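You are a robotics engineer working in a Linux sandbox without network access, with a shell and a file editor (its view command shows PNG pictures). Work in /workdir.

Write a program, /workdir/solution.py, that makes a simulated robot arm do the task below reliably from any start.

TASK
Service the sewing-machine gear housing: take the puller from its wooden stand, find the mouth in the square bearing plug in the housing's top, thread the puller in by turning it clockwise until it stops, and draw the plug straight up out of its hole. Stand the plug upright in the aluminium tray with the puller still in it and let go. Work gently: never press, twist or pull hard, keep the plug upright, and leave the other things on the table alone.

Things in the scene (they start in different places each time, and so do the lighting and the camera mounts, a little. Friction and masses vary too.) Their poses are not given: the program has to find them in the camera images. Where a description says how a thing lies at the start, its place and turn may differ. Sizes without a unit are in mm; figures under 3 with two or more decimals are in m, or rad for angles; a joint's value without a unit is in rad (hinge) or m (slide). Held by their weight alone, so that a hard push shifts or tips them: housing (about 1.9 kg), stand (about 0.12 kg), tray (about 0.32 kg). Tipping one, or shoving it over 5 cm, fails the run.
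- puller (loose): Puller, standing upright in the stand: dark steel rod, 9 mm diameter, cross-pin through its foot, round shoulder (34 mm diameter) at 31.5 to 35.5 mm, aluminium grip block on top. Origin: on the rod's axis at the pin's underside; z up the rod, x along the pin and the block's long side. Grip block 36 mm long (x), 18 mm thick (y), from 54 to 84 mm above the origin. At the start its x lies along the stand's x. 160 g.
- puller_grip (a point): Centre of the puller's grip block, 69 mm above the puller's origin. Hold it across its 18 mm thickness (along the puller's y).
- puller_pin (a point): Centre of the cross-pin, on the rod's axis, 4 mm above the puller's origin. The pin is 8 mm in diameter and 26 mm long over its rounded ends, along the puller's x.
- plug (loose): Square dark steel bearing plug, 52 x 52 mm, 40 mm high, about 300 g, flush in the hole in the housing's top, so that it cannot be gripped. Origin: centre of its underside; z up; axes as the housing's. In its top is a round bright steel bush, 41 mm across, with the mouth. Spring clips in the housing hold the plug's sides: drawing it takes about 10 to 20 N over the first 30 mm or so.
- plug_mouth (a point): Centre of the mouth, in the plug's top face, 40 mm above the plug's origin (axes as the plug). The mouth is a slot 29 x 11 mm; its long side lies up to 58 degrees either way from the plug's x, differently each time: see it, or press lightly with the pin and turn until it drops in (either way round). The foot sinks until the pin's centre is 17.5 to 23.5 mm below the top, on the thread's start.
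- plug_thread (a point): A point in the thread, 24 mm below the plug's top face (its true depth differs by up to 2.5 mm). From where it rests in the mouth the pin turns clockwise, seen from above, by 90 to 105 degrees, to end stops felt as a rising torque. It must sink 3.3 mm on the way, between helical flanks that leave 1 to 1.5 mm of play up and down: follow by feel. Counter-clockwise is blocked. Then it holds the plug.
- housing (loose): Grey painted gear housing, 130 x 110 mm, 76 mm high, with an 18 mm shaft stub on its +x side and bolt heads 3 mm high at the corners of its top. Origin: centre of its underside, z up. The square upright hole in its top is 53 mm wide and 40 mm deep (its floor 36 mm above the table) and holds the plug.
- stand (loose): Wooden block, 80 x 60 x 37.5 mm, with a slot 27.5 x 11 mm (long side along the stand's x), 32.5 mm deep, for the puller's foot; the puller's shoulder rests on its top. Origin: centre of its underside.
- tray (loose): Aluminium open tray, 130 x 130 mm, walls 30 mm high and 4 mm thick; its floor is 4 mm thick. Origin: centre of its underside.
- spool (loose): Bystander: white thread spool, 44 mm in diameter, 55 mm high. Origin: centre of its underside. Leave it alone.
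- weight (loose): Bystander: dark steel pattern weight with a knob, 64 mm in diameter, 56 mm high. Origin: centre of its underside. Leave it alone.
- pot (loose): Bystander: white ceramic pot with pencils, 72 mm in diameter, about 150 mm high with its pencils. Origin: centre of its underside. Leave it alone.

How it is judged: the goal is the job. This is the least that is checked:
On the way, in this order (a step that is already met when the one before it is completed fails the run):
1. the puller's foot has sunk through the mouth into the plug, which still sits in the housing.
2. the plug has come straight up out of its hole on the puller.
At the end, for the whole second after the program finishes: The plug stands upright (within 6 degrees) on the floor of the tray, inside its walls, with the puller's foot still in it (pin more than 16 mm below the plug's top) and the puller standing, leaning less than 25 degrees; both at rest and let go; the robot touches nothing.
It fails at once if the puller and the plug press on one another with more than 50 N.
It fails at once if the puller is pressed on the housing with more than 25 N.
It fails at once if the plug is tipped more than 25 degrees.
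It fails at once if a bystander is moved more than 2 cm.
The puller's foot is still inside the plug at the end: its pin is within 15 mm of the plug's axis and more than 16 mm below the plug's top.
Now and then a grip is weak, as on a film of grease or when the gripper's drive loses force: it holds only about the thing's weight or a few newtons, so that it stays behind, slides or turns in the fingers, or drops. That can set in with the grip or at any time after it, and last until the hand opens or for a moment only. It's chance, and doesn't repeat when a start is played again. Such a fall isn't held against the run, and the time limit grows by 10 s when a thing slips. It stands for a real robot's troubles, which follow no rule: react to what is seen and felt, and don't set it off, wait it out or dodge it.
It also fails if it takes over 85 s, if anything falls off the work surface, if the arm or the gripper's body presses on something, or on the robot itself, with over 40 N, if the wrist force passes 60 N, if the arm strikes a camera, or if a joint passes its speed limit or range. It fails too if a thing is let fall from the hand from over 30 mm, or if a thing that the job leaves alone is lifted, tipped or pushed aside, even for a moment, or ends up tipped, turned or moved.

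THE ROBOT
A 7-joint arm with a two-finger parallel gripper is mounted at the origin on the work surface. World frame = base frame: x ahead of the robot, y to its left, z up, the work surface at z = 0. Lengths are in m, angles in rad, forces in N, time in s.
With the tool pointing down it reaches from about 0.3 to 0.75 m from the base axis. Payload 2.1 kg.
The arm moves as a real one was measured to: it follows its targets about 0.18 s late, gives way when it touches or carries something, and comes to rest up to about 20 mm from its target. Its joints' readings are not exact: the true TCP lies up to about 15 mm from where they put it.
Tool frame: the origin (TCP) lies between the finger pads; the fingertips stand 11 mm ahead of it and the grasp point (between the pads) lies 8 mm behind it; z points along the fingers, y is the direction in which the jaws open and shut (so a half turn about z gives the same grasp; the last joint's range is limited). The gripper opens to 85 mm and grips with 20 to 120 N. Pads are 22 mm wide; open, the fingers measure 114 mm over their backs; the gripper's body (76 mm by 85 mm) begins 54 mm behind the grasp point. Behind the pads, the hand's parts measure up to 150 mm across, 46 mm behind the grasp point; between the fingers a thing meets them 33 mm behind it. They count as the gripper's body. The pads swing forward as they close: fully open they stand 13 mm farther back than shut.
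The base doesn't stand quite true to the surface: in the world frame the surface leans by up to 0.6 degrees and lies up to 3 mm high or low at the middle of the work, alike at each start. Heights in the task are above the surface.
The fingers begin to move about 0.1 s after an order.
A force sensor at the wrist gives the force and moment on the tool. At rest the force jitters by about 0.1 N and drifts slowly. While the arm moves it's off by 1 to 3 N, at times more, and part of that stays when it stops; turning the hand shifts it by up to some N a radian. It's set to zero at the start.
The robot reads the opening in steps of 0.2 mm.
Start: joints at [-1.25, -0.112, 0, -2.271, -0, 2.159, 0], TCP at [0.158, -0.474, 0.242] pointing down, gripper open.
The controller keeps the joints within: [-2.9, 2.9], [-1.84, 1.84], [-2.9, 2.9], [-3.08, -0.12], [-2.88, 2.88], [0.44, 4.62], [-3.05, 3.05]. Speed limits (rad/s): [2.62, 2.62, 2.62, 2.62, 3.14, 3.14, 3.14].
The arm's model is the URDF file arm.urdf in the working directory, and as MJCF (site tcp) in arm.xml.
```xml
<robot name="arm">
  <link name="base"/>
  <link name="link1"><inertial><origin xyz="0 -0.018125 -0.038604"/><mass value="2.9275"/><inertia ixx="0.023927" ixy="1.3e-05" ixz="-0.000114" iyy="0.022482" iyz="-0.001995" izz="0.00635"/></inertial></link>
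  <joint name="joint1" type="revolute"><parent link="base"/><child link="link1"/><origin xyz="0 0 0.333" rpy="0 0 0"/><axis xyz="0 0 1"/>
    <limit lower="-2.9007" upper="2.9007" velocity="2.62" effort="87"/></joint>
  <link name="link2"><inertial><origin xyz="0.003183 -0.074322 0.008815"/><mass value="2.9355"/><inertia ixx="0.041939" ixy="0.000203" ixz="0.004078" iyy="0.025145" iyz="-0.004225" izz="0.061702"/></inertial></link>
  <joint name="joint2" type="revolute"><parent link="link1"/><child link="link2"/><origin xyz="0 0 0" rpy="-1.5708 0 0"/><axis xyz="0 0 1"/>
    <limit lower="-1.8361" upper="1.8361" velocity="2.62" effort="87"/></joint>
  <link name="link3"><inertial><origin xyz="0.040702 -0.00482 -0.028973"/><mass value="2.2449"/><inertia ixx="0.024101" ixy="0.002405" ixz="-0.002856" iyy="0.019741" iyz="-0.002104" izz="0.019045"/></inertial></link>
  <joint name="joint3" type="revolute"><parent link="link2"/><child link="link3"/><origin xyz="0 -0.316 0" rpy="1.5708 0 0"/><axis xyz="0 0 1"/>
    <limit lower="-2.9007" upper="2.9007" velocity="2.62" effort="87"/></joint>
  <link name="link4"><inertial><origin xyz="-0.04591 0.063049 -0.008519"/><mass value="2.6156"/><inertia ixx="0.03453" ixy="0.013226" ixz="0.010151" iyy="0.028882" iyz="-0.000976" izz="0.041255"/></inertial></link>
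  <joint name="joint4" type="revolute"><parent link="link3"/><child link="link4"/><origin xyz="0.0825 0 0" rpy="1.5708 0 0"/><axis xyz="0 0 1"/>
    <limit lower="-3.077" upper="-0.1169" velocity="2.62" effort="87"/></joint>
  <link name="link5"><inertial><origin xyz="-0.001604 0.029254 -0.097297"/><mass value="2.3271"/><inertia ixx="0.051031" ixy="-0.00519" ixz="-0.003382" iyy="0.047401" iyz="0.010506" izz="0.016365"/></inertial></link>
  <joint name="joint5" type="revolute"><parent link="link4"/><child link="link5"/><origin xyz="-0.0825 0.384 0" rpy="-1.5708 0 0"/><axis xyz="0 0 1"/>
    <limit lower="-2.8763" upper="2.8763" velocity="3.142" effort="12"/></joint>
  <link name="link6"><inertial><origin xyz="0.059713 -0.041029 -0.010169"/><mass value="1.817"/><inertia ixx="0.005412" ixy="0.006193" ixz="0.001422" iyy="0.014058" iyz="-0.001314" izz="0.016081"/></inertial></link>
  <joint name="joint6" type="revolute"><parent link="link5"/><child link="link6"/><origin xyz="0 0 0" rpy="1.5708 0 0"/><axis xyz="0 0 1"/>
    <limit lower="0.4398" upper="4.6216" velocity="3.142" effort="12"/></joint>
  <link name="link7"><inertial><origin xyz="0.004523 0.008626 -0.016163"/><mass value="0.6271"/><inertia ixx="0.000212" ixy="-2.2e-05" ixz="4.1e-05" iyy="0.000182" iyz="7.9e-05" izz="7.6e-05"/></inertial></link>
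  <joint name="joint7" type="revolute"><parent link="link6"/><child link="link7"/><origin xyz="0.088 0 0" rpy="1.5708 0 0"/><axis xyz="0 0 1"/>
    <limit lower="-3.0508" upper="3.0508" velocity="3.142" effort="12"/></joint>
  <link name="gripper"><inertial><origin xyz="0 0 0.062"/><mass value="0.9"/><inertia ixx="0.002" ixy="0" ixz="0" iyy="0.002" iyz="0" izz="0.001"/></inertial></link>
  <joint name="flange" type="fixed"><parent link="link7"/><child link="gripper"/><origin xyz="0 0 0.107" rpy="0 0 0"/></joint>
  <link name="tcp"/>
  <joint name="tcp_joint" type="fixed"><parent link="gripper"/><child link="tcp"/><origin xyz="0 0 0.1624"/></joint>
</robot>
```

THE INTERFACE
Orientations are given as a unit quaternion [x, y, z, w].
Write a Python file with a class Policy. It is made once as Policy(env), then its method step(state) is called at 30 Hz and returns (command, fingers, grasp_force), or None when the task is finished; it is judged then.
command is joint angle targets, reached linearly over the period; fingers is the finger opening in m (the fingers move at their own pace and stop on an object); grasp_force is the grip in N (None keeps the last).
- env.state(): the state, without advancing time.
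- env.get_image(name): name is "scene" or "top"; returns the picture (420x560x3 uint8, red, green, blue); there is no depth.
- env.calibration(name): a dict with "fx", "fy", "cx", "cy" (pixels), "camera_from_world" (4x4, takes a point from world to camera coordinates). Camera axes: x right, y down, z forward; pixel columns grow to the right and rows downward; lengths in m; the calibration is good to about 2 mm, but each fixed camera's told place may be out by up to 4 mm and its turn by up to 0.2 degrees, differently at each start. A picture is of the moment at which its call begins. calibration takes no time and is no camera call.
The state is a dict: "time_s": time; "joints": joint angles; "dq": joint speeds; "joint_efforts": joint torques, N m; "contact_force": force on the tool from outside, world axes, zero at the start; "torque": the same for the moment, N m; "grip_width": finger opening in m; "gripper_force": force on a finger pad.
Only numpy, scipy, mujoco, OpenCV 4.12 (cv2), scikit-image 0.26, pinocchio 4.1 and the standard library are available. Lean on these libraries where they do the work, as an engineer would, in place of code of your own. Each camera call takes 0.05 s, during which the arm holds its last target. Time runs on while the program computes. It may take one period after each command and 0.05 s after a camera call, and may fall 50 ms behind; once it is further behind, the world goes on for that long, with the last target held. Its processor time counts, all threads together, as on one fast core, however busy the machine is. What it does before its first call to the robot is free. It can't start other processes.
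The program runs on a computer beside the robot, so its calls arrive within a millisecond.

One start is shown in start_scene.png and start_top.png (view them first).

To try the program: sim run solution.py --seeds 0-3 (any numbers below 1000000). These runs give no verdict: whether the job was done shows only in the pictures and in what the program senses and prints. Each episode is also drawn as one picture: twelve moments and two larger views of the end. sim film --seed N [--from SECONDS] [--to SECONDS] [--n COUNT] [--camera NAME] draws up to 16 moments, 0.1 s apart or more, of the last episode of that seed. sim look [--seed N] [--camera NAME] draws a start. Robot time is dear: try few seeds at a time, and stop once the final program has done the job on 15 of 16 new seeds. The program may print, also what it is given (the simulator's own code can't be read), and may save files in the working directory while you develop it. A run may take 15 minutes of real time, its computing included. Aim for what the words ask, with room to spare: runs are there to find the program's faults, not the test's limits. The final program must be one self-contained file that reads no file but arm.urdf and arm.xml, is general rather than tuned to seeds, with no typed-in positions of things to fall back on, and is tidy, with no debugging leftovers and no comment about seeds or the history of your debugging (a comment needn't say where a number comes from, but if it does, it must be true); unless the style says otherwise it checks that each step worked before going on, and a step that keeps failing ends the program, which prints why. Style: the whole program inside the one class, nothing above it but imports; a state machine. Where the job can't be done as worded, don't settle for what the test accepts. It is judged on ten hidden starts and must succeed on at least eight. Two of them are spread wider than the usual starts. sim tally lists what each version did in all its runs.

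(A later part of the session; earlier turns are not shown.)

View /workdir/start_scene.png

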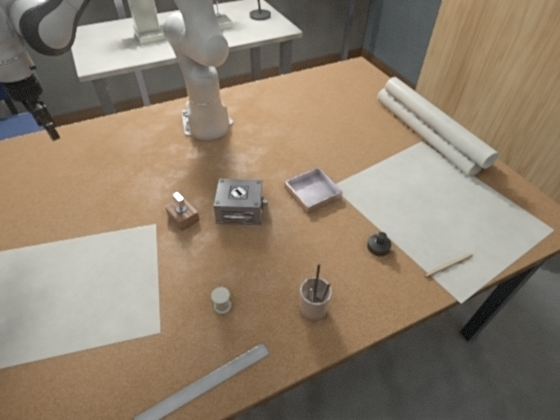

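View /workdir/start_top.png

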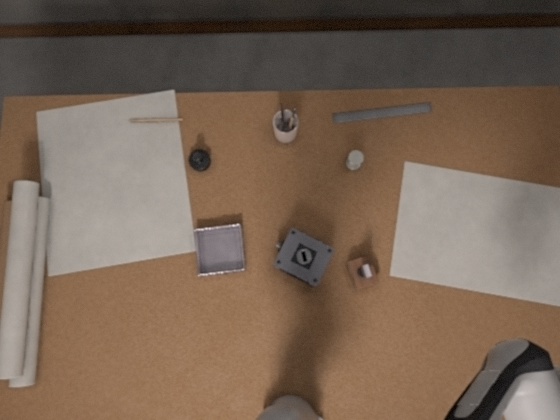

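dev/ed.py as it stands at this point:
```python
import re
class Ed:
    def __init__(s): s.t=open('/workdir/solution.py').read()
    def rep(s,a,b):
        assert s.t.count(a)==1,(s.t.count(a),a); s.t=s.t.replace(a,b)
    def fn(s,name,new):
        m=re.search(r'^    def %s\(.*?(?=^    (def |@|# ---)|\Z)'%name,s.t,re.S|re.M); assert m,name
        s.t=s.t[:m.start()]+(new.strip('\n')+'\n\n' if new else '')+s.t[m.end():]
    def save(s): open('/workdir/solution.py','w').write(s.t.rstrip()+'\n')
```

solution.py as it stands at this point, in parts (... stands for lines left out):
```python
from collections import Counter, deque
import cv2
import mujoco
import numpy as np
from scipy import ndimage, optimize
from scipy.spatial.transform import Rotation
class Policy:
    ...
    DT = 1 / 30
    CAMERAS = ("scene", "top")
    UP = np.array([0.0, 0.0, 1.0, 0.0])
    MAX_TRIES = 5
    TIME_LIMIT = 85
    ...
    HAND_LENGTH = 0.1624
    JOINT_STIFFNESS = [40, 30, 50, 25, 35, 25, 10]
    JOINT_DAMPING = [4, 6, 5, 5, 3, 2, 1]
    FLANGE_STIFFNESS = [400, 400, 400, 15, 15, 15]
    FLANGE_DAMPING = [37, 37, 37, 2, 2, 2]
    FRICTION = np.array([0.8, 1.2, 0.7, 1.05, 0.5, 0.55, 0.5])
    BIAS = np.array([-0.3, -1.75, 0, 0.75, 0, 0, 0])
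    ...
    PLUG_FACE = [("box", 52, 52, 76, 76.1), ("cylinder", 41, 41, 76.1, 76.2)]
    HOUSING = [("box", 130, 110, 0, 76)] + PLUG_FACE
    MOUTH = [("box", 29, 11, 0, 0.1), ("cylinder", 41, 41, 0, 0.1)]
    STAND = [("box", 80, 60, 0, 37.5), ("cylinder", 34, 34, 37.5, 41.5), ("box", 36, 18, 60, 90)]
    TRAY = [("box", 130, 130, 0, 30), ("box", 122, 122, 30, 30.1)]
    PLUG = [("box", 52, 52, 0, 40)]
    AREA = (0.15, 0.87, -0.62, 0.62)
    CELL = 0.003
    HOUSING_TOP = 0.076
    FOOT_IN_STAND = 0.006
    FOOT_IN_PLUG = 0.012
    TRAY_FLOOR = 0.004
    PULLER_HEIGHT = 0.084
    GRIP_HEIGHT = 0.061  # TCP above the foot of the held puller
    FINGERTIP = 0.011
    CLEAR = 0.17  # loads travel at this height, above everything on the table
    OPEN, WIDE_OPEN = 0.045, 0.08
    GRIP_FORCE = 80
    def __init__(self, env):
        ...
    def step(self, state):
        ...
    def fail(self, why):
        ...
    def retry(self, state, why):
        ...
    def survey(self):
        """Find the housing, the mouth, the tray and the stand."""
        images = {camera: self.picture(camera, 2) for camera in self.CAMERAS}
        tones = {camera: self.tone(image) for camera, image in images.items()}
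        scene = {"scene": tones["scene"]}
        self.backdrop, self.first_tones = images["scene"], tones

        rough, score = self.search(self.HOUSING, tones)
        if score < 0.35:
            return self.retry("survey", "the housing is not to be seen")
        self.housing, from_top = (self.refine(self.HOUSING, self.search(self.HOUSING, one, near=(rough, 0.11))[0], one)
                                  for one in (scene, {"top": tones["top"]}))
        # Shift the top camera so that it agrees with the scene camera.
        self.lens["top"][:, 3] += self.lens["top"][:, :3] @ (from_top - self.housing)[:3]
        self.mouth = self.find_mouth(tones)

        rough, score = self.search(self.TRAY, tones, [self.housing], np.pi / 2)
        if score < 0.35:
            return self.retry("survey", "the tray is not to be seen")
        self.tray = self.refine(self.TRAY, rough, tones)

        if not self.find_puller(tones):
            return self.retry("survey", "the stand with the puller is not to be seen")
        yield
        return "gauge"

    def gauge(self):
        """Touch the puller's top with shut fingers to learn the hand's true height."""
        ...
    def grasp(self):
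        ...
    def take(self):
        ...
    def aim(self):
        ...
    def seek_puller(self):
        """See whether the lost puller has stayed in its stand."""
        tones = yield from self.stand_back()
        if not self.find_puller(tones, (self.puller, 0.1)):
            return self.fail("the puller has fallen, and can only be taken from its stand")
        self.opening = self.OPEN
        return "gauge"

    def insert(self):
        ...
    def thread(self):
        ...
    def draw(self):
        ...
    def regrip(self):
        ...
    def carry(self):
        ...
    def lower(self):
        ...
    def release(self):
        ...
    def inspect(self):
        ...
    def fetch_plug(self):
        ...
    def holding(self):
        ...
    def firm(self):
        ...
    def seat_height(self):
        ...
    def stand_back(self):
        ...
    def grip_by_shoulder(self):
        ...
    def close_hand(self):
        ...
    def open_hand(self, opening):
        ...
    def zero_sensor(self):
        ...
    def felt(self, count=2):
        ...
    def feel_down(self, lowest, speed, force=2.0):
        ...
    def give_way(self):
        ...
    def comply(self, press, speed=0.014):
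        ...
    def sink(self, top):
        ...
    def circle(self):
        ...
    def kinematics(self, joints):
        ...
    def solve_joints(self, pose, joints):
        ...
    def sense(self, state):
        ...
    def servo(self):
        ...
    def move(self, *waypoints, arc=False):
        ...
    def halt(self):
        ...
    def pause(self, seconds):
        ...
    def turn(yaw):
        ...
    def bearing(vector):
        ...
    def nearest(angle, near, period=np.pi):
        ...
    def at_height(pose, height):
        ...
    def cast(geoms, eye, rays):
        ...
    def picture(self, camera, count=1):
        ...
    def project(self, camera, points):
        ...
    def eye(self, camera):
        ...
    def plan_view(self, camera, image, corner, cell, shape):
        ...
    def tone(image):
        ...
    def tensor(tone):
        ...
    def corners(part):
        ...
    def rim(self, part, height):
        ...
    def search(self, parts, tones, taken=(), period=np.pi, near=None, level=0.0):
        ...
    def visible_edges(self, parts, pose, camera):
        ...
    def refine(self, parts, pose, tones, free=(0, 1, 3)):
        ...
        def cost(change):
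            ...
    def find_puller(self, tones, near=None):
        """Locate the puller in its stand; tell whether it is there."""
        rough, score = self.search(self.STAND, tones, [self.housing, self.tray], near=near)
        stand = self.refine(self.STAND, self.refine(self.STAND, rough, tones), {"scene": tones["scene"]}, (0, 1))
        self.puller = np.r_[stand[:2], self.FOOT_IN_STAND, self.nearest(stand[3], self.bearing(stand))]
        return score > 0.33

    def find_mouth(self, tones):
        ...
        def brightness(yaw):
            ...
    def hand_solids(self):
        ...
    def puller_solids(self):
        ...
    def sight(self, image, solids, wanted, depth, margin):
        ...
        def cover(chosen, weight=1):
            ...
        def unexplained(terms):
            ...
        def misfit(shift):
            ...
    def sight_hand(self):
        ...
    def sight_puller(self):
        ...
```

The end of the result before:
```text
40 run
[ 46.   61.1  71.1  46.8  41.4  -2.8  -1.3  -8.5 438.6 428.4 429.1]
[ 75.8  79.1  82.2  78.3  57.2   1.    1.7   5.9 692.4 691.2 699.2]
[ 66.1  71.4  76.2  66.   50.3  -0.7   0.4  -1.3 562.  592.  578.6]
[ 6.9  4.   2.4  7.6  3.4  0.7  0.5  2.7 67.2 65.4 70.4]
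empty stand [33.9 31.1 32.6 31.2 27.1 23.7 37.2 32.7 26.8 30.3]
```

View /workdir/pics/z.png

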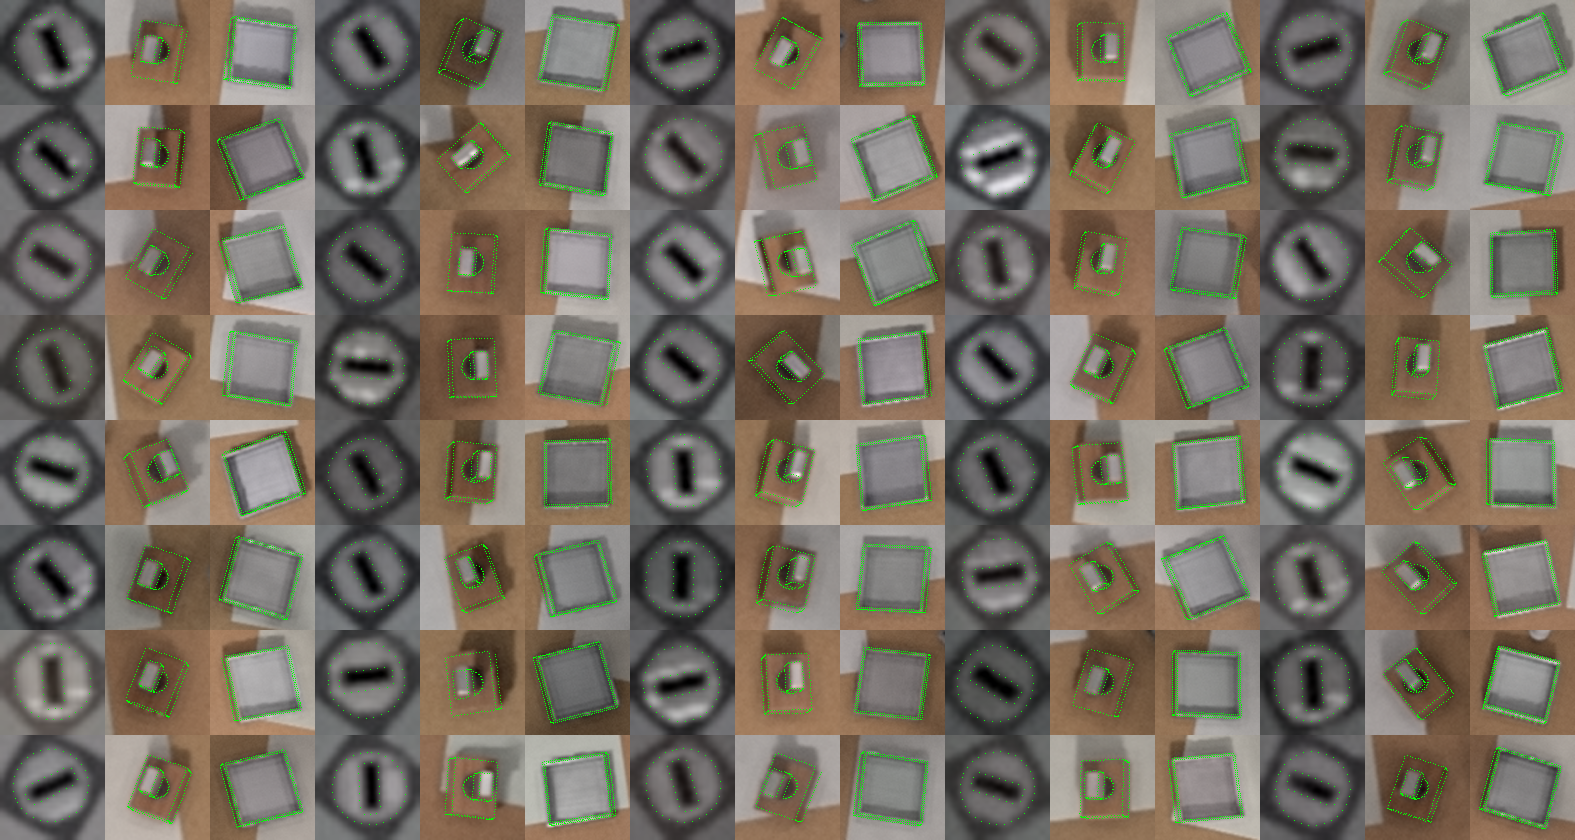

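```bash
cd /workdir; cat > dev/m8.py <<'E'
from ed import *
e=Ed()
e.rep("        if not self.find_puller(tones):\n","        self.stand_score = self.find_puller(tones)\n        if self.stand_score < 0.3:\n")
e.rep("if not self.find_puller(tones, (self.puller, 0.1)):","if self.find_puller(tones, (self.puller, 0.1)) < 0.8 * self.stand_score:")
e.rep("return score > 0.33","return score")
e.rep("in its stand; tell whether it is there.","in its stand; return the match's score.")
e.save()
E
python3 dev/m8.py; cat solution.py; awk 'length>120{print NR": "length}' solution.py
```

```bash
cd /workdir; sed -n 290,560p solution.py
```

```text
from collections import Counter, deque

import cv2
import mujoco
import numpy as np
from scipy import ndimage, optimize
from scipy.spatial.transform import Rotation


class Policy:
    """Draws the bearing plug with the puller and stands it in the tray.

    A state machine: each state is a generator that yields once per control
    period and returns the name of the next state.

    A pose is (x, y, z, yaw). Things are placed as the scene camera sees them;
    adding self.offset gives the same place as the joint readings see it. The
    offset's height is found by touch, the rest by sighting the fingers.
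    """

    DT = 1 / 30
    CAMERAS = ("scene", "top")
    UP = np.array([0.0, 0.0, 1.0, 0.0])
    MAX_TRIES = 5
    TIME_LIMIT = 85

    # The arm's springs, dampers and dry friction, and the steady torque it needs.
    HAND_LENGTH = 0.1624
    JOINT_STIFFNESS = [40, 30, 50, 25, 35, 25, 10]
    JOINT_DAMPING = [4, 6, 5, 5, 3, 2, 1]
    FLANGE_STIFFNESS = [400, 400, 400, 15, 15, 15]
    FLANGE_DAMPING = [37, 37, 37, 2, 2, 2]
    FRICTION = np.array([0.8, 1.2, 0.7, 1.05, 0.5, 0.55, 0.5])
    BIAS = np.array([-0.3, -1.75, 0, 0.75, 0, 0, 0])

    # Shapes as upright parts: (kind, length, width, bottom, top) in mm.
    PLUG_FACE = [("box", 52, 52, 76, 76.1), ("cylinder", 41, 41, 76.1, 76.2)]
    HOUSING = [("box", 130, 110, 0, 76)] + PLUG_FACE
    MOUTH = [("box", 29, 11, 0, 0.1), ("cylinder", 41, 41, 0, 0.1)]
    STAND = [("box", 80, 60, 0, 37.5), ("cylinder", 34, 34, 37.5, 41.5), ("box", 36, 18, 60, 90)]
    TRAY = [("box", 130, 130, 0, 30), ("box", 122, 122, 30, 30.1)]
    PLUG = [("box", 52, 52, 0, 40)]
    AREA = (0.15, 0.87, -0.62, 0.62)
    CELL = 0.003

    HOUSING_TOP = 0.076
    FOOT_IN_STAND = 0.006
    FOOT_IN_PLUG = 0.012
    TRAY_FLOOR = 0.004
    PULLER_HEIGHT = 0.084
    GRIP_HEIGHT = 0.061  # TCP above the foot of the held puller
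    FINGERTIP = 0.011
    CLEAR = 0.17  # loads travel at this height, above everything on the table
    OPEN, WIDE_OPEN = 0.045, 0.08
    GRIP_FORCE = 80

    def __init__(self, env):
        cv2.setNumThreads(1)
        self.env = env
        self.model = mujoco.MjModel.from_xml_path("arm.xml")
        self.data = mujoco.MjData(self.model)
        self.lens = {}
        for camera in self.CAMERAS:
            c = env.calibration(camera)
            inner = np.array([[c["fx"], 0, c["cx"]], [0, c["fy"], c["cy"]], [0, 0, 1]])
            self.lens[camera] = inner @ np.asarray(c["camera_from_world"])[:3]

        self.bias, self.friction = self.BIAS.copy(), 0.9 * self.FRICTION
        self.touching = self.gliding = False
        self.lift = 0.0  # extra upward force asked of the arm
        self.opening = self.OPEN
        self.offset = np.zeros(4)
        self.wrenches, self.free_readings = deque(maxlen=12), []
        self.tare, self.tare_yaw, self.turning_error = np.zeros(6), 0.0, 0j
        self.sense(env.state())
        self.home = self.pose.copy()
        self.halt()

        self.states = {state.__name__: state for state in (
            self.survey, self.gauge, self.grasp, self.take, self.aim, self.seek_puller, self.insert, self.thread,
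            self.draw, self.regrip, self.carry, self.lower, self.release, self.inspect, self.fetch_plug)}
        self.setbacks = Counter()
        self.name = "survey"
        self.running = self.survey()

    def step(self, state):
        self.sense(state)
        while self.name in self.states:
            try:
                next(self.running)
                return self.servo(), self.opening, self.GRIP_FORCE
            except StopIteration as end:
                self.name = end.value
                if self.name in self.states:
                    self.running = self.states[self.name]()
        return None

    def fail(self, why):
        print(f"Giving up in '{self.name}': {why}.")
        return "failed"

    def retry(self, state, why):
        """Go back to a state, unless the present one has failed too often."""
        self.setbacks[self.name] += 1
        if self.setbacks[self.name] > self.MAX_TRIES:
            return self.fail(why)
        print(f"{self.state['time_s']:.1f} s, '{self.name}': {why}; going to '{state}'.")
        return state

    # --------------------------------------------------------------- states

    def survey(self):
        """Find the housing, the mouth, the tray and the stand."""
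        images = {camera: self.picture(camera, 2) for camera in self.CAMERAS}
        tones = {camera: self.tone(image) for camera, image in images.items()}
        scene = {"scene": tones["scene"]}
        self.backdrop, self.first_tones = images["scene"], tones

        rough, score = self.search(self.HOUSING, tones)
        if score < 0.35:
            return self.retry("survey", "the housing is not to be seen")
        self.housing, from_top = (self.refine(self.HOUSING, self.search(self.HOUSING, one, near=(rough, 0.11))[0], one)
                                  for one in (scene, {"top": tones["top"]}))
        # Shift the top camera so that it agrees with the scene camera.
        self.lens["top"][:, 3] += self.lens["top"][:, :3] @ (from_top - self.housing)[:3]
        self.mouth = self.find_mouth(tones)

        rough, score = self.search(self.TRAY, tones, [self.housing], np.pi / 2)
        if score < 0.35:
            return self.retry("survey", "the tray is not to be seen")
        self.tray = self.refine(self.TRAY, rough, tones)

        self.stand_score = self.find_puller(tones)
        if self.stand_score < 0.3:
            return self.retry("survey", "the stand with the puller is not to be seen")
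        yield
        return "gauge"

    def gauge(self):
        """Touch the puller's top with shut fingers to learn the hand's true height."""
        top = self.puller + (self.PULLER_HEIGHT + self.FINGERTIP) * self.UP
        yield from self.move(self.at_height(top, self.home[2]), top + 0.04 * self.UP, arc=True)
        yield from self.pause(0.2)
        if not self.sight_hand():
            return self.retry("gauge", "the fingers are not to be seen")
        self.opening = 0.0
        yield from self.move(top + self.offset + 0.022 * self.UP)
        yield from self.zero_sensor()
        touched = yield from self.feel_down(top[2] - 0.022, 0.012)
        self.offset[2] = self.pose[2] - top[2] if touched else 0.0
        yield from self.move(self.goal + 0.02 * self.UP)
        self.opening = self.OPEN
        yield from self.pause(0.5)
        if not (touched and self.sight_hand()):
            return self.retry("gauge", "the puller's top is not where it was seen")
        yield from self.move(top + self.offset + 0.004 * self.UP)
        return "grasp"

    def grasp(self):
        """Close the fingers on the grip block."""
        grip = self.puller + self.offset + self.GRIP_HEIGHT * self.UP
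        blocked = yield from self.feel_down(grip[2], 0.035, 4)
        if blocked or not (yield from self.close_hand()):
            yield from self.open_hand(self.OPEN)
            yield from self.move(self.goal + 0.07 * self.UP)
            return self.retry("gauge", "the fingers did not close on the grip block")
        self.foot = -self.GRIP_HEIGHT * self.UP
        return "take"

    def take(self):
        """Lift the puller out of its stand."""
        start = self.goal.copy()
        self.lift = 1.5
        for _ in self.move(start + 0.045 * self.UP):
            if not self.firm() and self.goal[2] < start[2] + 0.022:
                self.halt()
                self.lift = 0.0
                yield from self.feel_down(start[2], 0.02, 4)
                yield from self.open_hand(self.OPEN)
                yield from self.move(start)
                return self.retry("grasp", "the grip is weak")
            yield
        yield from self.pause(0.15)
        if not self.holding():
            self.lift, self.opening = 0.0, self.OPEN
            return self.retry("gauge", "the puller stayed behind")
        return "aim"

    def aim(self):
        """Bring the pin just above the mouth, in line with the slot."""
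        high = self.at_height(self.mouth, self.CLEAR) + self.offset - self.foot
        yield from self.move(self.at_height(self.goal, high[2]), high)
        self.touching = False
        yield from self.pause(0.25)
        if not self.holding():
            return self.retry("seek_puller", "the puller has left the hand")
        first, first_misfit = self.sight_puller()
        self.foot[:2] = first
        # A puller that is seen far from where it should be may have slid down in the fingers.
        gap = 0.01 if np.linalg.norm(first) < 0.006 else 0.035
        yield from self.move(self.mouth + self.offset - self.foot + gap * self.UP)
        yield from self.zero_sensor()
        second, second_misfit = self.sight_puller()
        if min(first_misfit, second_misfit) > 0.45 or not self.holding():
            return self.retry("aim", "the puller is not to be seen in the hand")
        if np.linalg.norm(second - first) < 0.006:
            self.foot[:2] = (first + second) / 2
        elif second_misfit < first_misfit:
            self.foot[:2] = second
        yield from self.move(self.mouth + self.offset - self.foot + (gap - 0.004) * self.UP)
        return "insert"

    def seek_puller(self):
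        """See whether the lost puller has stayed in its stand."""
        tones = yield from self.stand_back()
        if self.find_puller(tones, (self.puller, 0.1)) < 0.8 * self.stand_score:
            return self.fail("the puller has fallen, and can only be taken from its stand")
        self.opening = self.OPEN
        return "gauge"

    def insert(self):
        """Press lightly, circling if need be, until the foot rests on the thread."""
        self.touching = True
        top = (self.mouth + self.offset - self.foot)[2]
        sunk = yield from self.sink(top)
        if not sunk and self.holding() and abs(self.pose[2] - top) < 0.006:
            top = self.pose[2]
            yield from self.circle()
            sunk = yield from self.sink(top)
        if not self.holding():
            return self.retry("seek_puller", "the puller has left the hand")
        if not sunk:
            self.foot[2] = (self.mouth + self.offset - self.pose)[2]
            return self.retry("aim", "the pin did not drop into the mouth")
        self.entry_yaw, self.drawn = self.pose[3], 0.0
        if not self.firm() or abs(self.pose[2] - self.seat_height()) > 0.008:
            return self.retry("regrip", "the puller is slipping in the fingers")
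        return "thread"

    def thread(self):
        """Turn clockwise, following the helix by feel, until the torque rises."""
        speed, turned = 0.0, self.entry_yaw - self.goal[3]
        while self.felt()[5] < (0.2 if turned > np.radians(80) else 0.4):
            turned = self.entry_yaw - self.goal[3]
            if turned > np.radians(130):
                return self.fail("no end stop was felt")
            if not self.firm():
                return self.retry("regrip", "the grip is weak")
            speed = min(speed + 1.5 * self.DT, np.clip(2 * (np.radians(92) - turned), 0.16, 0.55))
            self.goal[3] -= speed * self.DT
            self.comply(1.5)
            yield
        self.halt()
        for _ in self.pause(0.4):
            self.goal[3] += 0.3 * (self.felt()[5] - 0.05) * self.DT
            self.comply(0)
            yield
        if turned < np.radians(80):
            return self.retry("regrip", "the thread binds before its end")
        return "draw"

    def draw(self):
        """Pull straight up, with no more force than the clips call for."""
        start = loaded = self.pose[2]
        while self.pose[2] < loaded + 0.012:
            pull = -self.felt(3)[2]
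            if pull > 38:
                return self.fail("the plug is stuck")
            if pull > 7:
                loaded = self.pose[2]
            if not self.firm() and self.drawn + self.pose[2] - start < 0.035:
                self.drawn += loaded - start
                return self.retry("regrip", "the grip is weak")
            lag = self.goal[2] - self.pose[2]
            self.goal[2] += (np.clip(5 * (0.009 - lag), 0, 0.02) + 10 * max(0, -lag)) * self.DT
            self.lift = min(self.lift + 0.4, 1.5 + 0.7 * max(pull, 0))
            self.give_way()
            yield
        self.drawn += loaded - start
        if self.drawn < 0.02:
            return self.retry("regrip", "the pull gave way too soon")
        self.lift = 3.5
        yield from self.pause(0.45)
        if not self.holding() or self.felt(10)[2] > -1.3:
            return self.retry("regrip", "the plug did not come")
        self.plug_yaw = self.housing[3]
        return "carry"

    def regrip(self):
        """Take a fresh grip on the puller that stands in the housing."""
        self.halt()
        self.lift = 0.0
        for _ in self.pause(0.4):
            self.comply(1.5)
            yield
        if not self.holding():
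            self.opening = self.WIDE_OPEN
            yield from self.pause(0.7)
            yield from self.feel_down(self.seat_height() + min(self.drawn, 0.033) - 0.005, 0.03, 6)
        if not (yield from self.grip_by_shoulder()):
            return self.fail("the puller could not be gripped again")
        # A plug that is almost out may no longer be kept from turning.
        return "thread" if self.drawn < 0.025 else "draw"

    def carry(self):
        """Take the plug over the tray."""
        over = np.r_[self.tray[:2], self.CLEAR + self.FOOT_IN_PLUG, self.goal[3]] + self.offset - self.foot
        low = over - (self.CLEAR - 0.045) * self.UP
        for target in (self.at_height(self.goal, over[2]), over, low):
            yield from self.move(target)
            self.touching = False
            if not self.holding():
                return self.retry("inspect", "the plug fell")
        yield from self.zero_sensor()
        return "lower"

    def lower(self):
        """Set the plug down until the tray bears its weight."""
        floor = self.TRAY_FLOOR + self.FOOT_IN_PLUG + (self.offset - self.foot)[2]
        landed = ((yield from self.feel_down(floor + 0.01, 0.03, 4))
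                  or (yield from self.feel_down(floor - 0.02, 0.01, 4)))
        if not self.holding():
            return self.retry("inspect", "the plug fell")
        if not landed:
            return self.fail("the tray's floor was not felt")
        self.lift = 0.0
        for _ in self.pause(0.4):
            self.comply(4.5)
            yield
        if self.felt(8)[2] < 1.8:
            return self.retry("lower", "the plug still hangs from the hand")
        return "release"

    def release(self):
        """Let go slowly, so that the puller settles in its thread."""
        yield from self.open_hand(self.WIDE_OPEN)
        if self.state["time_s"] > self.TIME_LIMIT - 9:
            yield from self.move(self.goal + 0.05 * self.UP)
            print("The plug was set down; there is no time left to look at it.")
< truncated lines 340-603 >
...data = mujoco.MjData(model)
        mujoco.mj_kinematics(model, data)
        rays = rays / np.linalg.norm(rays, axis=1)[:, None]
        hit, distance, normal = np.zeros(len(rays), np.int32), np.zeros(len(rays)), np.zeros(rays.size)
        mujoco.mj_multiRay(model, data, eye, rays.ravel(), None, True, -1, hit, distance, normal, len(rays), 1e4)
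        return hit, distance, np.einsum("nij,ni->nj", data.geom_xmat[hit].reshape(-1, 3, 3), normal.reshape(-1, 3))

    # -------------------------------------------------------------- cameras

    def picture(self, camera, count=1):
        return np.mean([self.env.get_image(camera) for _ in range(count)], axis=0, dtype=np.float32)

    def project(self, camera, points):
        p = points @ self.lens[camera][:, :3].T + self.lens[camera][:, 3]
        return p[..., :2] / p[..., 2:]

    def eye(self, camera):
        return -np.linalg.solve(self.lens[camera][:, :3], self.lens[camera][:, 3])

    def plan_view(self, camera, image, corner, cell, shape):
        """The picture resampled on a level grid: columns along x, rows along y."""
        to_world = np.array([[cell, 0, corner[0]], [0, cell, corner[1]], [0, 0, corner[2]], [0, 0, 1]])
        return cv2.warpPerspective(image, self.lens[camera] @ to_world, shape,
                                   flags=cv2.INTER_CUBIC | cv2.WARP_INVERSE_MAP, borderMode=cv2.BORDER_REPLICATE)

    @staticmethod
    def tone(image):
        """Log brightness and two colour ratios, in which edges depend little on the light."""
        mix = np.array([[1 / 3, 1 / 3, 1 / 3], [1, 0, -1], [1, -2, 1]], np.float32)
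        return cv2.transform(np.log(image + 25), mix)

    @staticmethod
    def tensor(tone):
        """The structure tensor (xx, xy, yy), summed over the channels."""
        gx, gy = (cv2.Scharr(tone, -1, *order, scale=1 / 32) for order in ((1, 0), (0, 1)))
        return [cv2.transform(a * b, np.ones((1, 3), np.float32)) for a, b in ((gx, gx), (gx, gy), (gy, gy))]

    # ------------------------------------------ finding things by their edges

    @staticmethod
    def corners(part):
        return np.array([[1, 1], [-1, 1], [-1, -1], [1, -1]]) * part[1:3] / 2

    def rim(self, part, height):
        """Points and tangents round a part's outline."""
        if part[0] == "cylinder":
            a = np.linspace(0, 2 * np.pi, int(1.5 * part[1]), endpoint=False)
            flat, along = np.c_[np.cos(a), np.sin(a)] * part[1] / 2, np.c_[-np.sin(a), np.cos(a)]
        else:
            corners, flat, along = self.corners(part), [], []
            for a, b in zip(corners, np.roll(corners, -1, 0)):
                side = np.linalg.norm(b - a)
                for s in np.linspace(2, side - 2, int(side / 2)):
                    flat.append(a + (b - a) * s / side)
                    along.append((b - a) / side)
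        return np.c_[flat, np.full(len(flat), height)] / 1000, np.c_[along, np.zeros(len(flat))]

    def search(self, parts, tones, taken=(), period=np.pi, near=None, level=0.0):
        """The pose on a level where the parts' top outlines match best, and the score (at most 1).

        taken lists the places of other things; near is a centre and a distance to search within.
        """
        x0, x1, y0, y1 = np.add.outer(near[0][:2], [-near[1], near[1]]).ravel() if near else self.AREA
        xs, ys = np.arange(x0, x1, self.CELL), np.arange(y0, y1, self.CELL)
        yaws = np.arange(0, period, np.radians(6))
        score = np.zeros((len(yaws), len(ys), len(xs)), np.float32)
        for part in parts:
            field = 0
            for camera, tone in tones.items():
                corner = (x0, y0, level + part[4] / 1000)
                xx, xy, yy = self.tensor(self.plan_view(camera, tone, corner, self.CELL, (len(xs), len(ys))))
                field = field + np.dstack([xx - yy, 2 * xy]) / (xx + yy + 0.03 ** 2)[..., None]
            field = cv2.split(cv2.GaussianBlur(field, (0, 0), 0.7))
            points, tangents = self.rim(part, part[4])
            for k, yaw in enumerate(yaws):
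                cells = np.rint(points @ self.turn(yaw).T / self.CELL).astype(int)[:, :2]
                reach = abs(cells).max()
                doubled = 2 * (self.bearing(tangents.T) + yaw) + np.pi
                for layer, weights in zip(field, (np.cos(doubled), np.sin(doubled))):
                    kernel = np.zeros((2 * reach + 1,) * 2, np.float32)
                    np.add.at(kernel, (cells[:, 1] + reach, cells[:, 0] + reach), weights / len(cells))
                    score[k] += cv2.filter2D(layer, -1, kernel)
        for centre in taken:
            score[:, np.hypot(xs - centre[0], ys[:, None] - centre[1]) < 0.085] = -np.inf
        k, j, i = np.unravel_index(score.argmax(), score.shape)
        return np.array([xs[i], ys[j], level, yaws[k]]), score[k, j, i] / (len(parts) * len(tones))

    def visible_edges(self, parts, pose, camera):
        """Points and tangents, in the thing's own axes, of the edges that a camera sees."""
        eye = (self.eye(camera) - pose[:3]) @ self.turn(pose[3])
        edges, geoms = [], []
        for part in parts:
            kind, length, width, bottom, top = part
            edges += [self.rim(part, z) for z in ((bottom, top) if top - bottom > 1 else (top,))]
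            if kind == "box":
                size, posts = (length, width, top - bottom), self.corners(part)
            else:
                size, posts = (length, top - bottom), np.outer([1, -1], self.turn(self.bearing(eye))[:2, 1]) * length / 2
            for z in np.arange(bottom + 2, top - 1, 2):
                edges.append((np.c_[posts, np.full(len(posts), z)] / 1000, np.tile([0, 0, 1], (len(posts), 1))))
            halves = " ".join(str(s / 2000) for s in size)
            geoms.append(f'type="{kind}" pos="0 0 {(bottom + top) / 2000}" size="{halves}"')
        points, tangents = (np.vstack(e) for e in zip(*edges))
        hit, distance, _ = self.cast(geoms, eye, points - eye)
        seen = (hit < 0) | (distance > np.linalg.norm(points - eye, axis=1) - 0.001)
        return points[seen], tangents[seen]

    def refine(self, parts, pose, tones, free=(0, 1, 3)):
        """Adjust the free coordinates of a pose until the thing's edges lie on the pictures' edges."""
        views = [(c, self.tensor(tone), *self.visible_edges(parts, pose, c)) for c, tone in tones.items()]
        unit = np.diag([0.001, 0.001, 0.001, 0.02])[list(free)]

        def cost(change):
            trial, total = pose + change @ unit, 0
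            rotation = self.turn(trial[3])
            for camera, tensor, points, tangents in views:
                pixels = self.project(camera, points @ rotation.T + trial[:3])
                along = self.project(camera, (points + 0.001 * tangents) @ rotation.T + trial[:3]) - pixels
                tx, ty = along.T / np.linalg.norm(along, axis=1)
                xx, xy, yy = (cv2.remap(t, np.float32([pixels]), None, cv2.INTER_CUBIC)[0] for t in tensor)
                across = np.sqrt(np.maximum(xx * ty * ty - 2 * xy * tx * ty + yy * tx * tx, 0))
                total -= np.mean(across / (across + 0.1))
            return total

        simplex = np.vstack([-np.ones(len(free)), 2 * np.eye(len(free))])
        fit = optimize.minimize(cost, simplex[0], method="Nelder-Mead",
                                options={"initial_simplex": simplex, "xatol": 0.05})
        return pose + fit.x @ unit

    def find_puller(self, tones, near=None):
        """Locate the puller in its stand; return the match's score."""
        rough, score = self.search(self.STAND, tones, [self.housing, self.tray], near=near)
        stand = self.refine(self.STAND, self.refine(self.STAND, rough, tones), {"scene": tones["scene"]}, (0, 1))
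        self.puller = np.r_[stand[:2], self.FOOT_IN_STAND, self.nearest(stand[3], self.bearing(stand))]
        return score

    def find_mouth(self, tones):
        """The mouth's pose, turned so that the wrist has room for the thread."""
        centre = self.refine(self.PLUG_FACE, self.housing, tones, (0, 1)) + self.HOUSING_TOP * self.UP
        slot = np.mgrid[-0.013:0.013:14j, -0.004:0.004:5j, 0:1].reshape(3, -1).T

        def brightness(yaw):
            points = slot @ self.turn(yaw).T + centre[:3]
            return sum(cv2.remap(tone, np.float32([self.project(camera, points)]), None, cv2.INTER_CUBIC)[..., 0].mean()
                       for camera, tone in tones.items())

        centre[3] = min(np.radians(np.arange(0, 180, 2)), key=brightness)
        mouth = self.refine(self.MOUTH, self.refine(self.MOUTH, centre, tones), {"scene": tones["scene"]}, (0, 1))
        mouth[3] = self.nearest(mouth[3], self.bearing(mouth) + np.radians(55))
        return mouth

    # ------------------------------------- sighting the hand and what it holds

    def hand_solids(self):
        """The hand as (name, MJCF geom) in mm from the TCP, z up, at its present opening."""
        half = self.state["grip_width"] * 500
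        swing = np.array([half - 5.7, -np.sqrt(57.5 ** 2 - (half - 5.7) ** 2)])
        root = np.array([13.2, 90.7])
        knuckle = root + swing
        heel, tip = knuckle + [19, 3.5], knuckle[1] - 44.5
        elbow = [30.6, 96.7] + 31.7 * self.turn(self.bearing(swing) + 0.99)[:2, 0]
        bars = [("pad", (half + 3.75, tip), (half + 3.75, tip + 37.5), 18, 7.5),
                ("pad", (half + 10, tip + 7.5), (half + 10, tip + 40), 12, 5),
                ("inner{}", root, knuckle - [0, 4], 24, 10),
                ("heel{}", (half + 4, tip + 44), heel, 16, 12),
                ("outer{}", heel, elbow, 23, 9)]
        solids = [("unknown", 'type="box" pos="0 0 107" size="22 42 35"'),
                  ("unknown", 'type="cylinder" pos="0 0 150" size="42 55"')]
        for name, a, b, width, thickness in bars:
            (y, z), (dy, dz) = np.add(a, b) / 2, np.subtract(b, a) / 2
            solids += [(name.format(side), f'type="box" pos="0 {side * y} {z}" zaxis="0 {side * dy} {dz}" '
                                           f'size="{width / 2} {thickness / 2} {np.hypot(dy, dz)}"') for side in (-1, 1)]
        return solids

    def puller_solids(self):
        """The held puller, in the same terms as the hand."""
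        foot = 1000 * self.foot[2]
        return [("pin", f'type="capsule" pos="0 0 {foot + 4}" zaxis="1 0 0" size="4 9"'),
                ("rod", f'type="cylinder" pos="0 0 {foot + 28}" size="4.5 26"'),
                ("shoulder", f'type="cylinder" pos="0 0 {foot + 33.5}" size="17 2"'),
                ("block", f'type="box" pos="0 0 {foot + 69}" size="18 9 15"')]

    def sight(self, image, solids, wanted, depth, margin):
        """Match the wanted solids, some depth below the TCP, to the scene picture.

        They are drawn over the empty backdrop, each face in the colour that fits best.
        Returns their level displacement and the share of the picture's change left unexplained.
        """
        radius, fine, reach = 26, 3, 11
        pose, eye = self.pose - self.offset, self.eye("scene")
        focus = pose[:3] - [0, 0, depth]
        expected = self.project("scene", focus)
        centre, to_ray = np.rint(expected), np.linalg.inv(self.lens["scene"][:, :3])
        ticks = (np.arange((2 * radius + 1) * fine) + 0.5) / fine - 0.5 - radius
        u, v = np.meshgrid(ticks + centre[0], ticks + centre[1])
        rays = np.dstack([u, v, np.ones_like(u)]).reshape(-1, 3) @ to_ray.T @ self.turn(pose[3])
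        names, geoms = zip(*solids)
        hit, _, normal = self.cast(geoms, 1000 * (eye - pose[:3]) @ self.turn(pose[3]), rays)

        def cover(chosen, weight=1):
            share = np.float32(np.isin([*names, "nothing"], chosen)[hit] * weight).reshape(u.shape)
            return cv2.GaussianBlur(cv2.resize(share, (2 * radius + 1,) * 2, interpolation=cv2.INTER_AREA), (0, 0), 0.85)

        used = (ndimage.distance_transform_edt(cover(wanted) < 0.3) <= margin) & (cover("unknown") < 0.05)
        faces = np.array([cover(name, side)[used] for name in sorted(set(names)) for side in normal.T ** 2], float)
        basis = np.linalg.qr(faces[faces.sum(axis=1) > 1].T)[0]
        pixels, clear = np.argwhere(used)[:, ::-1] - radius, cover("nothing")
        # The arm changes the backdrop's shade and glare; both may slope across the window.
        slopes = np.c_[np.ones(len(pixels)), pixels / radius][:, None].repeat(3, axis=1)
        showing = np.c_[clear[used][:, None].repeat(6, axis=1), np.ones(len(pixels))][:, None]

        def unexplained(terms):
            terms = terms.reshape(-1, 7)
            return 1 / np.linalg.inv(terms.T @ terms + 1e-6 * np.eye(7))[6, 6]

        def misfit(shift):
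            now, then = (cv2.remap(i, np.float32([pixels + centre + shift]), None, cv2.INTER_CUBIC)[0]
                         for i in (image, self.backdrop))
            empty = np.dstack([then[:, :, None] * slopes, slopes, now])
            drawn = (empty * showing).reshape(len(pixels), -1)
            return unexplained(drawn - basis @ (basis.T @ drawn)) / unexplained(empty)

        now, then = (cv2.getRectSubPix(i, (2 * (radius + reach) + 1,) * 2, tuple(centre)) for i in (image, self.backdrop))
        change = np.minimum(abs(now - then).sum(axis=2) / (np.maximum(now, then).sum(axis=2) + 30), 0.6)
        match = np.nan_to_num(cv2.matchTemplate(change, 1 - clear, cv2.TM_CCOEFF_NORMED, mask=np.uint8(used)))
        likely = match >= np.quantile(match, 0.8)
        shifts = np.argwhere(likely)[:, ::-1] - float(reach)
        costs = [misfit(shift) for shift in shifts] - 0.5 * match[likely] + 0.008 * np.linalg.norm(shifts, axis=1)
        start = shifts[costs.argmin()]
        fit = optimize.minimize(misfit, start, method="Nelder-Mead", bounds=np.c_[start - 2, start + 2],
                                options={"initial_simplex": start + 0.7 * np.eye(3, 2), "xatol": 0.04, "fatol": 1})
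        ray = to_ray @ np.r_[expected + fit.x, 1]
        # Free colours could also mimic the bare backdrop, so the first wanted solid must stand out from it.
        change = cv2.getRectSubPix(change, clear.shape, tuple(radius + reach + fit.x))
        contrast = np.average(change, weights=cover(wanted[0]) ** 2 + 1e-9) - np.median(change[used & (clear > 0.9)])
        return (eye + ray * (focus[2] - eye[2]) / ray[2] - focus)[:2], fit.fun if contrast > 0.08 else 1.0

    def sight_hand(self):
        """Correct the level part of the offset from where the fingers are seen."""
        shift, misfit = self.sight(self.picture("scene"), self.hand_solids(), ["pad"], 0, 9)
        if misfit < 0.4:
            self.offset[:2] -= shift
        return misfit < 0.4

    def sight_puller(self):
        """The level place of the held puller's foot, from the TCP, and the misfit; its height is taken as known."""
        return self.sight(self.picture("scene"), self.hand_solids() + self.puller_solids(),
                          ["pin", "rod", "shoulder"], -self.foot[2] - 0.016, 6)
700: 121
774: 121
804: 121
825: 122
```

```text
        """Take a fresh grip on the puller that stands in the housing."""
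        self.halt()
        self.lift = 0.0
        for _ in self.pause(0.4):
            self.comply(1.5)
            yield
        if not self.holding():
            self.opening = self.WIDE_OPEN
            yield from self.pause(0.7)
            yield from self.feel_down(self.seat_height() + min(self.drawn, 0.033) - 0.005, 0.03, 6)
        if not (yield from self.grip_by_shoulder()):
            return self.fail("the puller could not be gripped again")
        # A plug that is almost out may no longer be kept from turning.
        return "thread" if self.drawn < 0.025 else "draw"

    def carry(self):
        """Take the plug over the tray."""
        over = np.r_[self.tray[:2], self.CLEAR + self.FOOT_IN_PLUG, self.goal[3]] + self.offset - self.foot
        low = over - (self.CLEAR - 0.045) * self.UP
        for target in (self.at_height(self.goal, over[2]), over, low):
            yield from self.move(target)
            self.touching = False
            if not self.holding():
                return self.retry("inspect", "the plug fell")
        yield from self.zero_sensor()
        return "lower"

    def lower(self):
        """Set the plug down until the tray bears its weight."""
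        floor = self.TRAY_FLOOR + self.FOOT_IN_PLUG + (self.offset - self.foot)[2]
        landed = ((yield from self.feel_down(floor + 0.01, 0.03, 4))
                  or (yield from self.feel_down(floor - 0.02, 0.01, 4)))
        if not self.holding():
            return self.retry("inspect", "the plug fell")
        if not landed:
            return self.fail("the tray's floor was not felt")
        self.lift = 0.0
        for _ in self.pause(0.4):
            self.comply(4.5)
            yield
        if self.felt(8)[2] < 1.8:
            return self.retry("lower", "the plug still hangs from the hand")
        return "release"

    def release(self):
        """Let go slowly, so that the puller settles in its thread."""
        yield from self.open_hand(self.WIDE_OPEN)
        if self.state["time_s"] > self.TIME_LIMIT - 9:
            yield from self.move(self.goal + 0.05 * self.UP)
            print("The plug was set down; there is no time left to look at it.")
            return "done"
        return "inspect"

    def inspect(self):
        """Withdraw and see, from what has changed in the pictures, where the plug stands."""
        tones = yield from self.stand_back()
        changes = {camera: tones[camera] - self.first_tones[camera] for camera in self.CAMERAS}
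        places = [([self.housing], (self.last_held, 0.2), self.TRAY_FLOOR / 2)]
        if np.linalg.norm((self.last_held - self.housing)[:2]) < 0.09:
            places.append(([], (self.housing, 0.09), self.HOUSING_TOP - 0.003))
        rough, score = max((self.search(self.PLUG, changes, taken, np.pi / 2, near, level)
                            for taken, near, level in places), key=lambda found: found[1])
        if score < 0.27:
            return self.fail("the plug is not seen standing upright")
        self.plug = self.refine(self.PLUG, rough, changes)
        if abs((self.plug - self.tray)[:3] @ self.turn(self.tray[3])).max() < 0.04:
            print("The plug stands in the tray.")
            return "done"
        return self.retry("fetch_plug", "the plug stands outside the tray")

    def fetch_plug(self):
        """Pick up, by its puller, a plug that has fallen and stayed upright."""
        spin = self.nearest(self.plug[3] - self.plug_yaw, 0, np.pi / 2)
        self.plug_yaw += spin
        grip = np.r_[self.plug[:3], self.last_held[3] + spin] + (self.FOOT_IN_PLUG + self.GRIP_HEIGHT) * self.UP
        above = grip + self.offset + 0.07 * self.UP
        yield from self.move(self.at_height(above, self.home[2]), above, arc=True)
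        yield from self.zero_sensor()
        self.sight_hand()
        yield from self.move(grip + self.offset + 0.04 * self.UP)
        blocked = yield from self.feel_down((grip + self.offset)[2] - 0.005, 0.03, 4)
        if blocked or not (yield from self.grip_by_shoulder()):
            return self.retry("inspect", "the puller could not be gripped")
        self.lift = 4.5
        yield from self.move(self.goal + 0.012 * self.UP)
        yield from self.pause(0.3)
        if self.felt(8)[2] > -3:
            return self.fail("the plug no longer hangs on the puller")
        return "carry"

    # ------------------------------------------------------- moves by feel

    def holding(self):
        return 0.015 < self.state["grip_width"] < 0.022 and self.state["gripper_force"] > 0.3

    def firm(self):
        return self.holding() and self.state["gripper_force"] > 0.9 * self.GRIP_FORCE

    def seat_height(self):
        """About where the hand is when the puller rests on the thread's start."""
        return self.mouth[2] + self.offset[2] + self.GRIP_HEIGHT - 0.0255

    def stand_back(self):
        """Get out of the cameras' way and take a picture with each."""
        self.lift, self.opening = 0.0, self.WIDE_OPEN
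        yield from self.move(self.at_height(self.goal, self.home[2]), self.home, arc=True)
        self.touching = False
        return {camera: self.tone(self.picture(camera)) for camera in self.CAMERAS}

    def grip_by_shoulder(self):
        """Slide down the loosely held block until the fingertips meet the shoulder, then grip above it."""
        yield from self.open_hand(0.022)
        if not (yield from self.feel_down(self.goal[2] - 0.06, 0.016, 4.5)):
            return False
        yield from self.move(self.goal + 0.0145 * self.UP)
        self.foot[2] = -self.GRIP_HEIGHT
        return (yield from self.close_hand())

    def close_hand(self):
        """Close slowly; tell whether the grip block is between the pads."""
        for self.opening in np.arange(min(self.opening, 0.03), 0.012, -0.04 * self.DT):
            yield
        self.opening = 0.0
        yield from self.pause(0.3)
        return self.holding()

    def open_hand(self, opening):
        """Bring the fingers slowly to an opening."""
        now = self.state["grip_width"]
        for self.opening in np.linspace(now, opening, 2 + int(abs(opening - now) / 0.06 / self.DT)):
            yield
        yield from self.pause(0.3)

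    def zero_sensor(self):
        """Tare at rest, and fit the part of the sensor's error that turns with the hand."""
        yield from self.pause(0.4)
        self.tare, self.tare_yaw = np.mean(list(self.wrenches)[-7:], axis=0), self.pose[3]
        heading, force = np.array(self.free_readings).T
        heading -= heading.mean()
        self.turning_error = np.vdot(heading, force) / (np.vdot(heading, heading) + 3)

    def felt(self, count=2):
        """Mean wrench over the last few readings, less the tare."""
        drift = self.turning_error * (np.exp(1j * self.pose[3]) - np.exp(1j * self.tare_yaw))
        return np.mean(list(self.wrenches)[-count:], axis=0) - self.tare - [drift.real, drift.imag, 0, 0, 0, 0]

    def feel_down(self, lowest, speed, force=2.0):
        """Go down until something pushes back and slows the hand; tell whether it did."""
        now, height = 0.0, self.pose[2]
        while self.goal[2] > lowest:
            slowed, height = height - self.pose[2] < 0.5 * now * self.DT, self.pose[2]
            if self.felt()[2] > (force if slowed else force + 5):
                self.halt()
                return True
            now = min(now + 0.15 * self.DT, speed, 0.006 + 5 * (self.goal[2] - lowest))
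            self.goal[2] -= now * self.DT
            yield
        return False

    def give_way(self):
        """Yield to sideways force for one period."""
        force = self.felt()[:2]
        size = np.linalg.norm(force)
        if size > 1.0:
            self.goal[:2] += force / size * min(0.002 * (size - 1.0), 0.01) * self.DT

    def comply(self, press, speed=0.014):
        """For one period, yield sideways and seek a given downward force."""
        self.give_way()
        self.goal[2] += np.clip(0.003 * (self.felt()[2] - press), -speed, speed) * self.DT

    def sink(self, top):
        """Go down until the foot bears on something; tell whether it passed freely into the mouth.

        top is the hand's height when the foot is level with the plug's top.
        """
        free, lowest, borne = 0.0, top, 0.0
        while borne < 0.5 and self.goal[2] > top - 0.045:
            resisted = self.felt(4)[2] > 2.2
            borne = borne + self.DT if resisted else 0.0
            if self.pose[2] < lowest:
                free += 0.0 if resisted else lowest - self.pose[2]
                lowest = self.pose[2]
            self.comply(5)
            yield
        return free > 0.01 and lowest < top - 0.015

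    def circle(self):
        """Slide the pin in a growing spiral, twisting a little, until it starts to drop."""
        level, before = self.pose[2], np.zeros(4)
        for t in np.arange(0, 6, self.DT):
            if self.pose[2] < level - 0.003:
                return
            angle = 9 * (np.sqrt(t + 0.25) - 0.5)
            now = np.array([0.00045 * angle * np.cos(angle), 0.00045 * angle * np.sin(angle), 0, 0.06 * np.sin(5 * t)])
            self.goal += now - before
            before = now
            self.comply(4)
            yield

    # ------------------------------------------------------------------ arm

    def kinematics(self, joints):
        """TCP position, rotation and Jacobian."""
        self.data.qpos[:] = joints
        mujoco.mj_fwdPosition(self.model, self.data)
        tcp, jacobian = self.data.site("tcp"), np.zeros((6, 7))
        mujoco.mj_jacSite(self.model, self.data, jacobian[:3], jacobian[3:], tcp.id)
        return tcp.xpos.copy(), tcp.xmat.reshape(3, 3).copy(), jacobian

    def solve_joints(self, pose, joints):
        """Joints, at most a period's travel away, for a pose of the downward hand; joint 3 is not used."""
        wanted = self.turn(pose[3]) @ np.diag([1, -1, -1])
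        joints, used = np.array(joints), [0, 1, 3, 4, 5, 6]
        limits = joints + np.c_[[-2.2, 2.2]] * self.DT
        for _ in range(3):
            position, rotation, jacobian = self.kinematics(joints)
            error = np.r_[pose[:3] - position, Rotation.from_matrix(wanted @ rotation.T).as_rotvec()]
            joints[used] += np.linalg.lstsq(jacobian[:, used], error, rcond=0.005)[0]
        return np.clip(joints, *limits)

    def sense(self, state):
        self.state = state
        joints = state["joints"]
        position, rotation, _ = self.kinematics(joints)
        self.pose = np.r_[position, self.nearest(self.bearing(rotation[:, 0]), joints[0] - joints[6], 2 * np.pi)]
        if self.holding():
            self.last_held = self.pose - self.offset
        self.wrenches.append(np.r_[state["contact_force"], state["torque"]])
        if not self.touching:
            self.free_readings.append((np.exp(1j * self.pose[3]), complex(*state["contact_force"][:2])))

    def servo(self):
        """Joint targets that make the soft, sticky, late arm follow self.goal closely."""
        self.plan.append(self.solve_joints(self.goal, self.plan[-1]))
        speeds = np.diff(self.plan, axis=0) / self.DT
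        speed, acceleration = (speeds[-1] + speeds[-2]) / 2, (speeds[-1] - speeds[-2]) / self.DT
        error = 0.6 * self.plan[-5] + 0.4 * self.plan[-4] - self.state["joints"]

        _, rotation, jacobian = self.kinematics(self.state["joints"])
        flange = jacobian.copy()
        flange[:3] -= np.cross(jacobian[3:].T, self.HAND_LENGTH * rotation[:, 2]).T
        stiffness = np.diag(self.JOINT_STIFFNESS) + flange.T * self.FLANGE_STIFFNESS @ flange
        damping = np.diag(self.JOINT_DAMPING) + flange.T * self.FLANGE_DAMPING @ flange
        inertial = np.zeros(7)
        if self.gliding:
            mujoco.mj_mulM(self.model, self.data, inertial, 1.1 * acceleration)

        missing = stiffness @ error * 0.005 / max(abs(error).max(), 0.005)
        self.bias += 2 * missing * self.DT
        if not self.touching:
            creeping = np.clip(speeds[-4] / 0.01, -1, 1) * (abs(speeds).max() < 0.25)
            self.friction = np.clip(self.friction + creeping * missing * self.DT,
                                    0.6 * self.FRICTION, 1.3 * self.FRICTION)
        coming = error + 0.06 * (speeds[-4] - self.state["dq"])
        sliding = np.clip(speed / 0.005 + coming / 0.0015, -1, 1)
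        torque = (inertial + damping @ speed + 0.5 * stiffness @ coming + self.friction * sliding
                  + self.bias + jacobian[2] * self.lift)
        target = self.plan[-2] + np.linalg.solve(stiffness, torque)
        return np.clip(target, *(self.model.jnt_range + [0.03, -0.03]).T)

    def move(self, *waypoints, arc=False):
        """Go smoothly through the waypoints, in straight lines or in arcs round the base."""
        path = np.array([self.goal, *waypoints])
        lengths = np.linalg.norm(np.diff(path[:, :3], axis=0), axis=1)
        wrist_turns = abs(np.diff(path[:, 3] - self.bearing(path.T)))
        spans = np.maximum(np.sqrt(0.3 + 12 * lengths), 0.4 + 0.9 * wrist_turns)
        if arc:
            path[:, :2] = np.c_[np.hypot(path[:, 0], path[:, 1]), self.bearing(path.T)]
        begins = np.r_[0, np.cumsum(spans[:-1] - 0.35)]
        self.gliding = True
```

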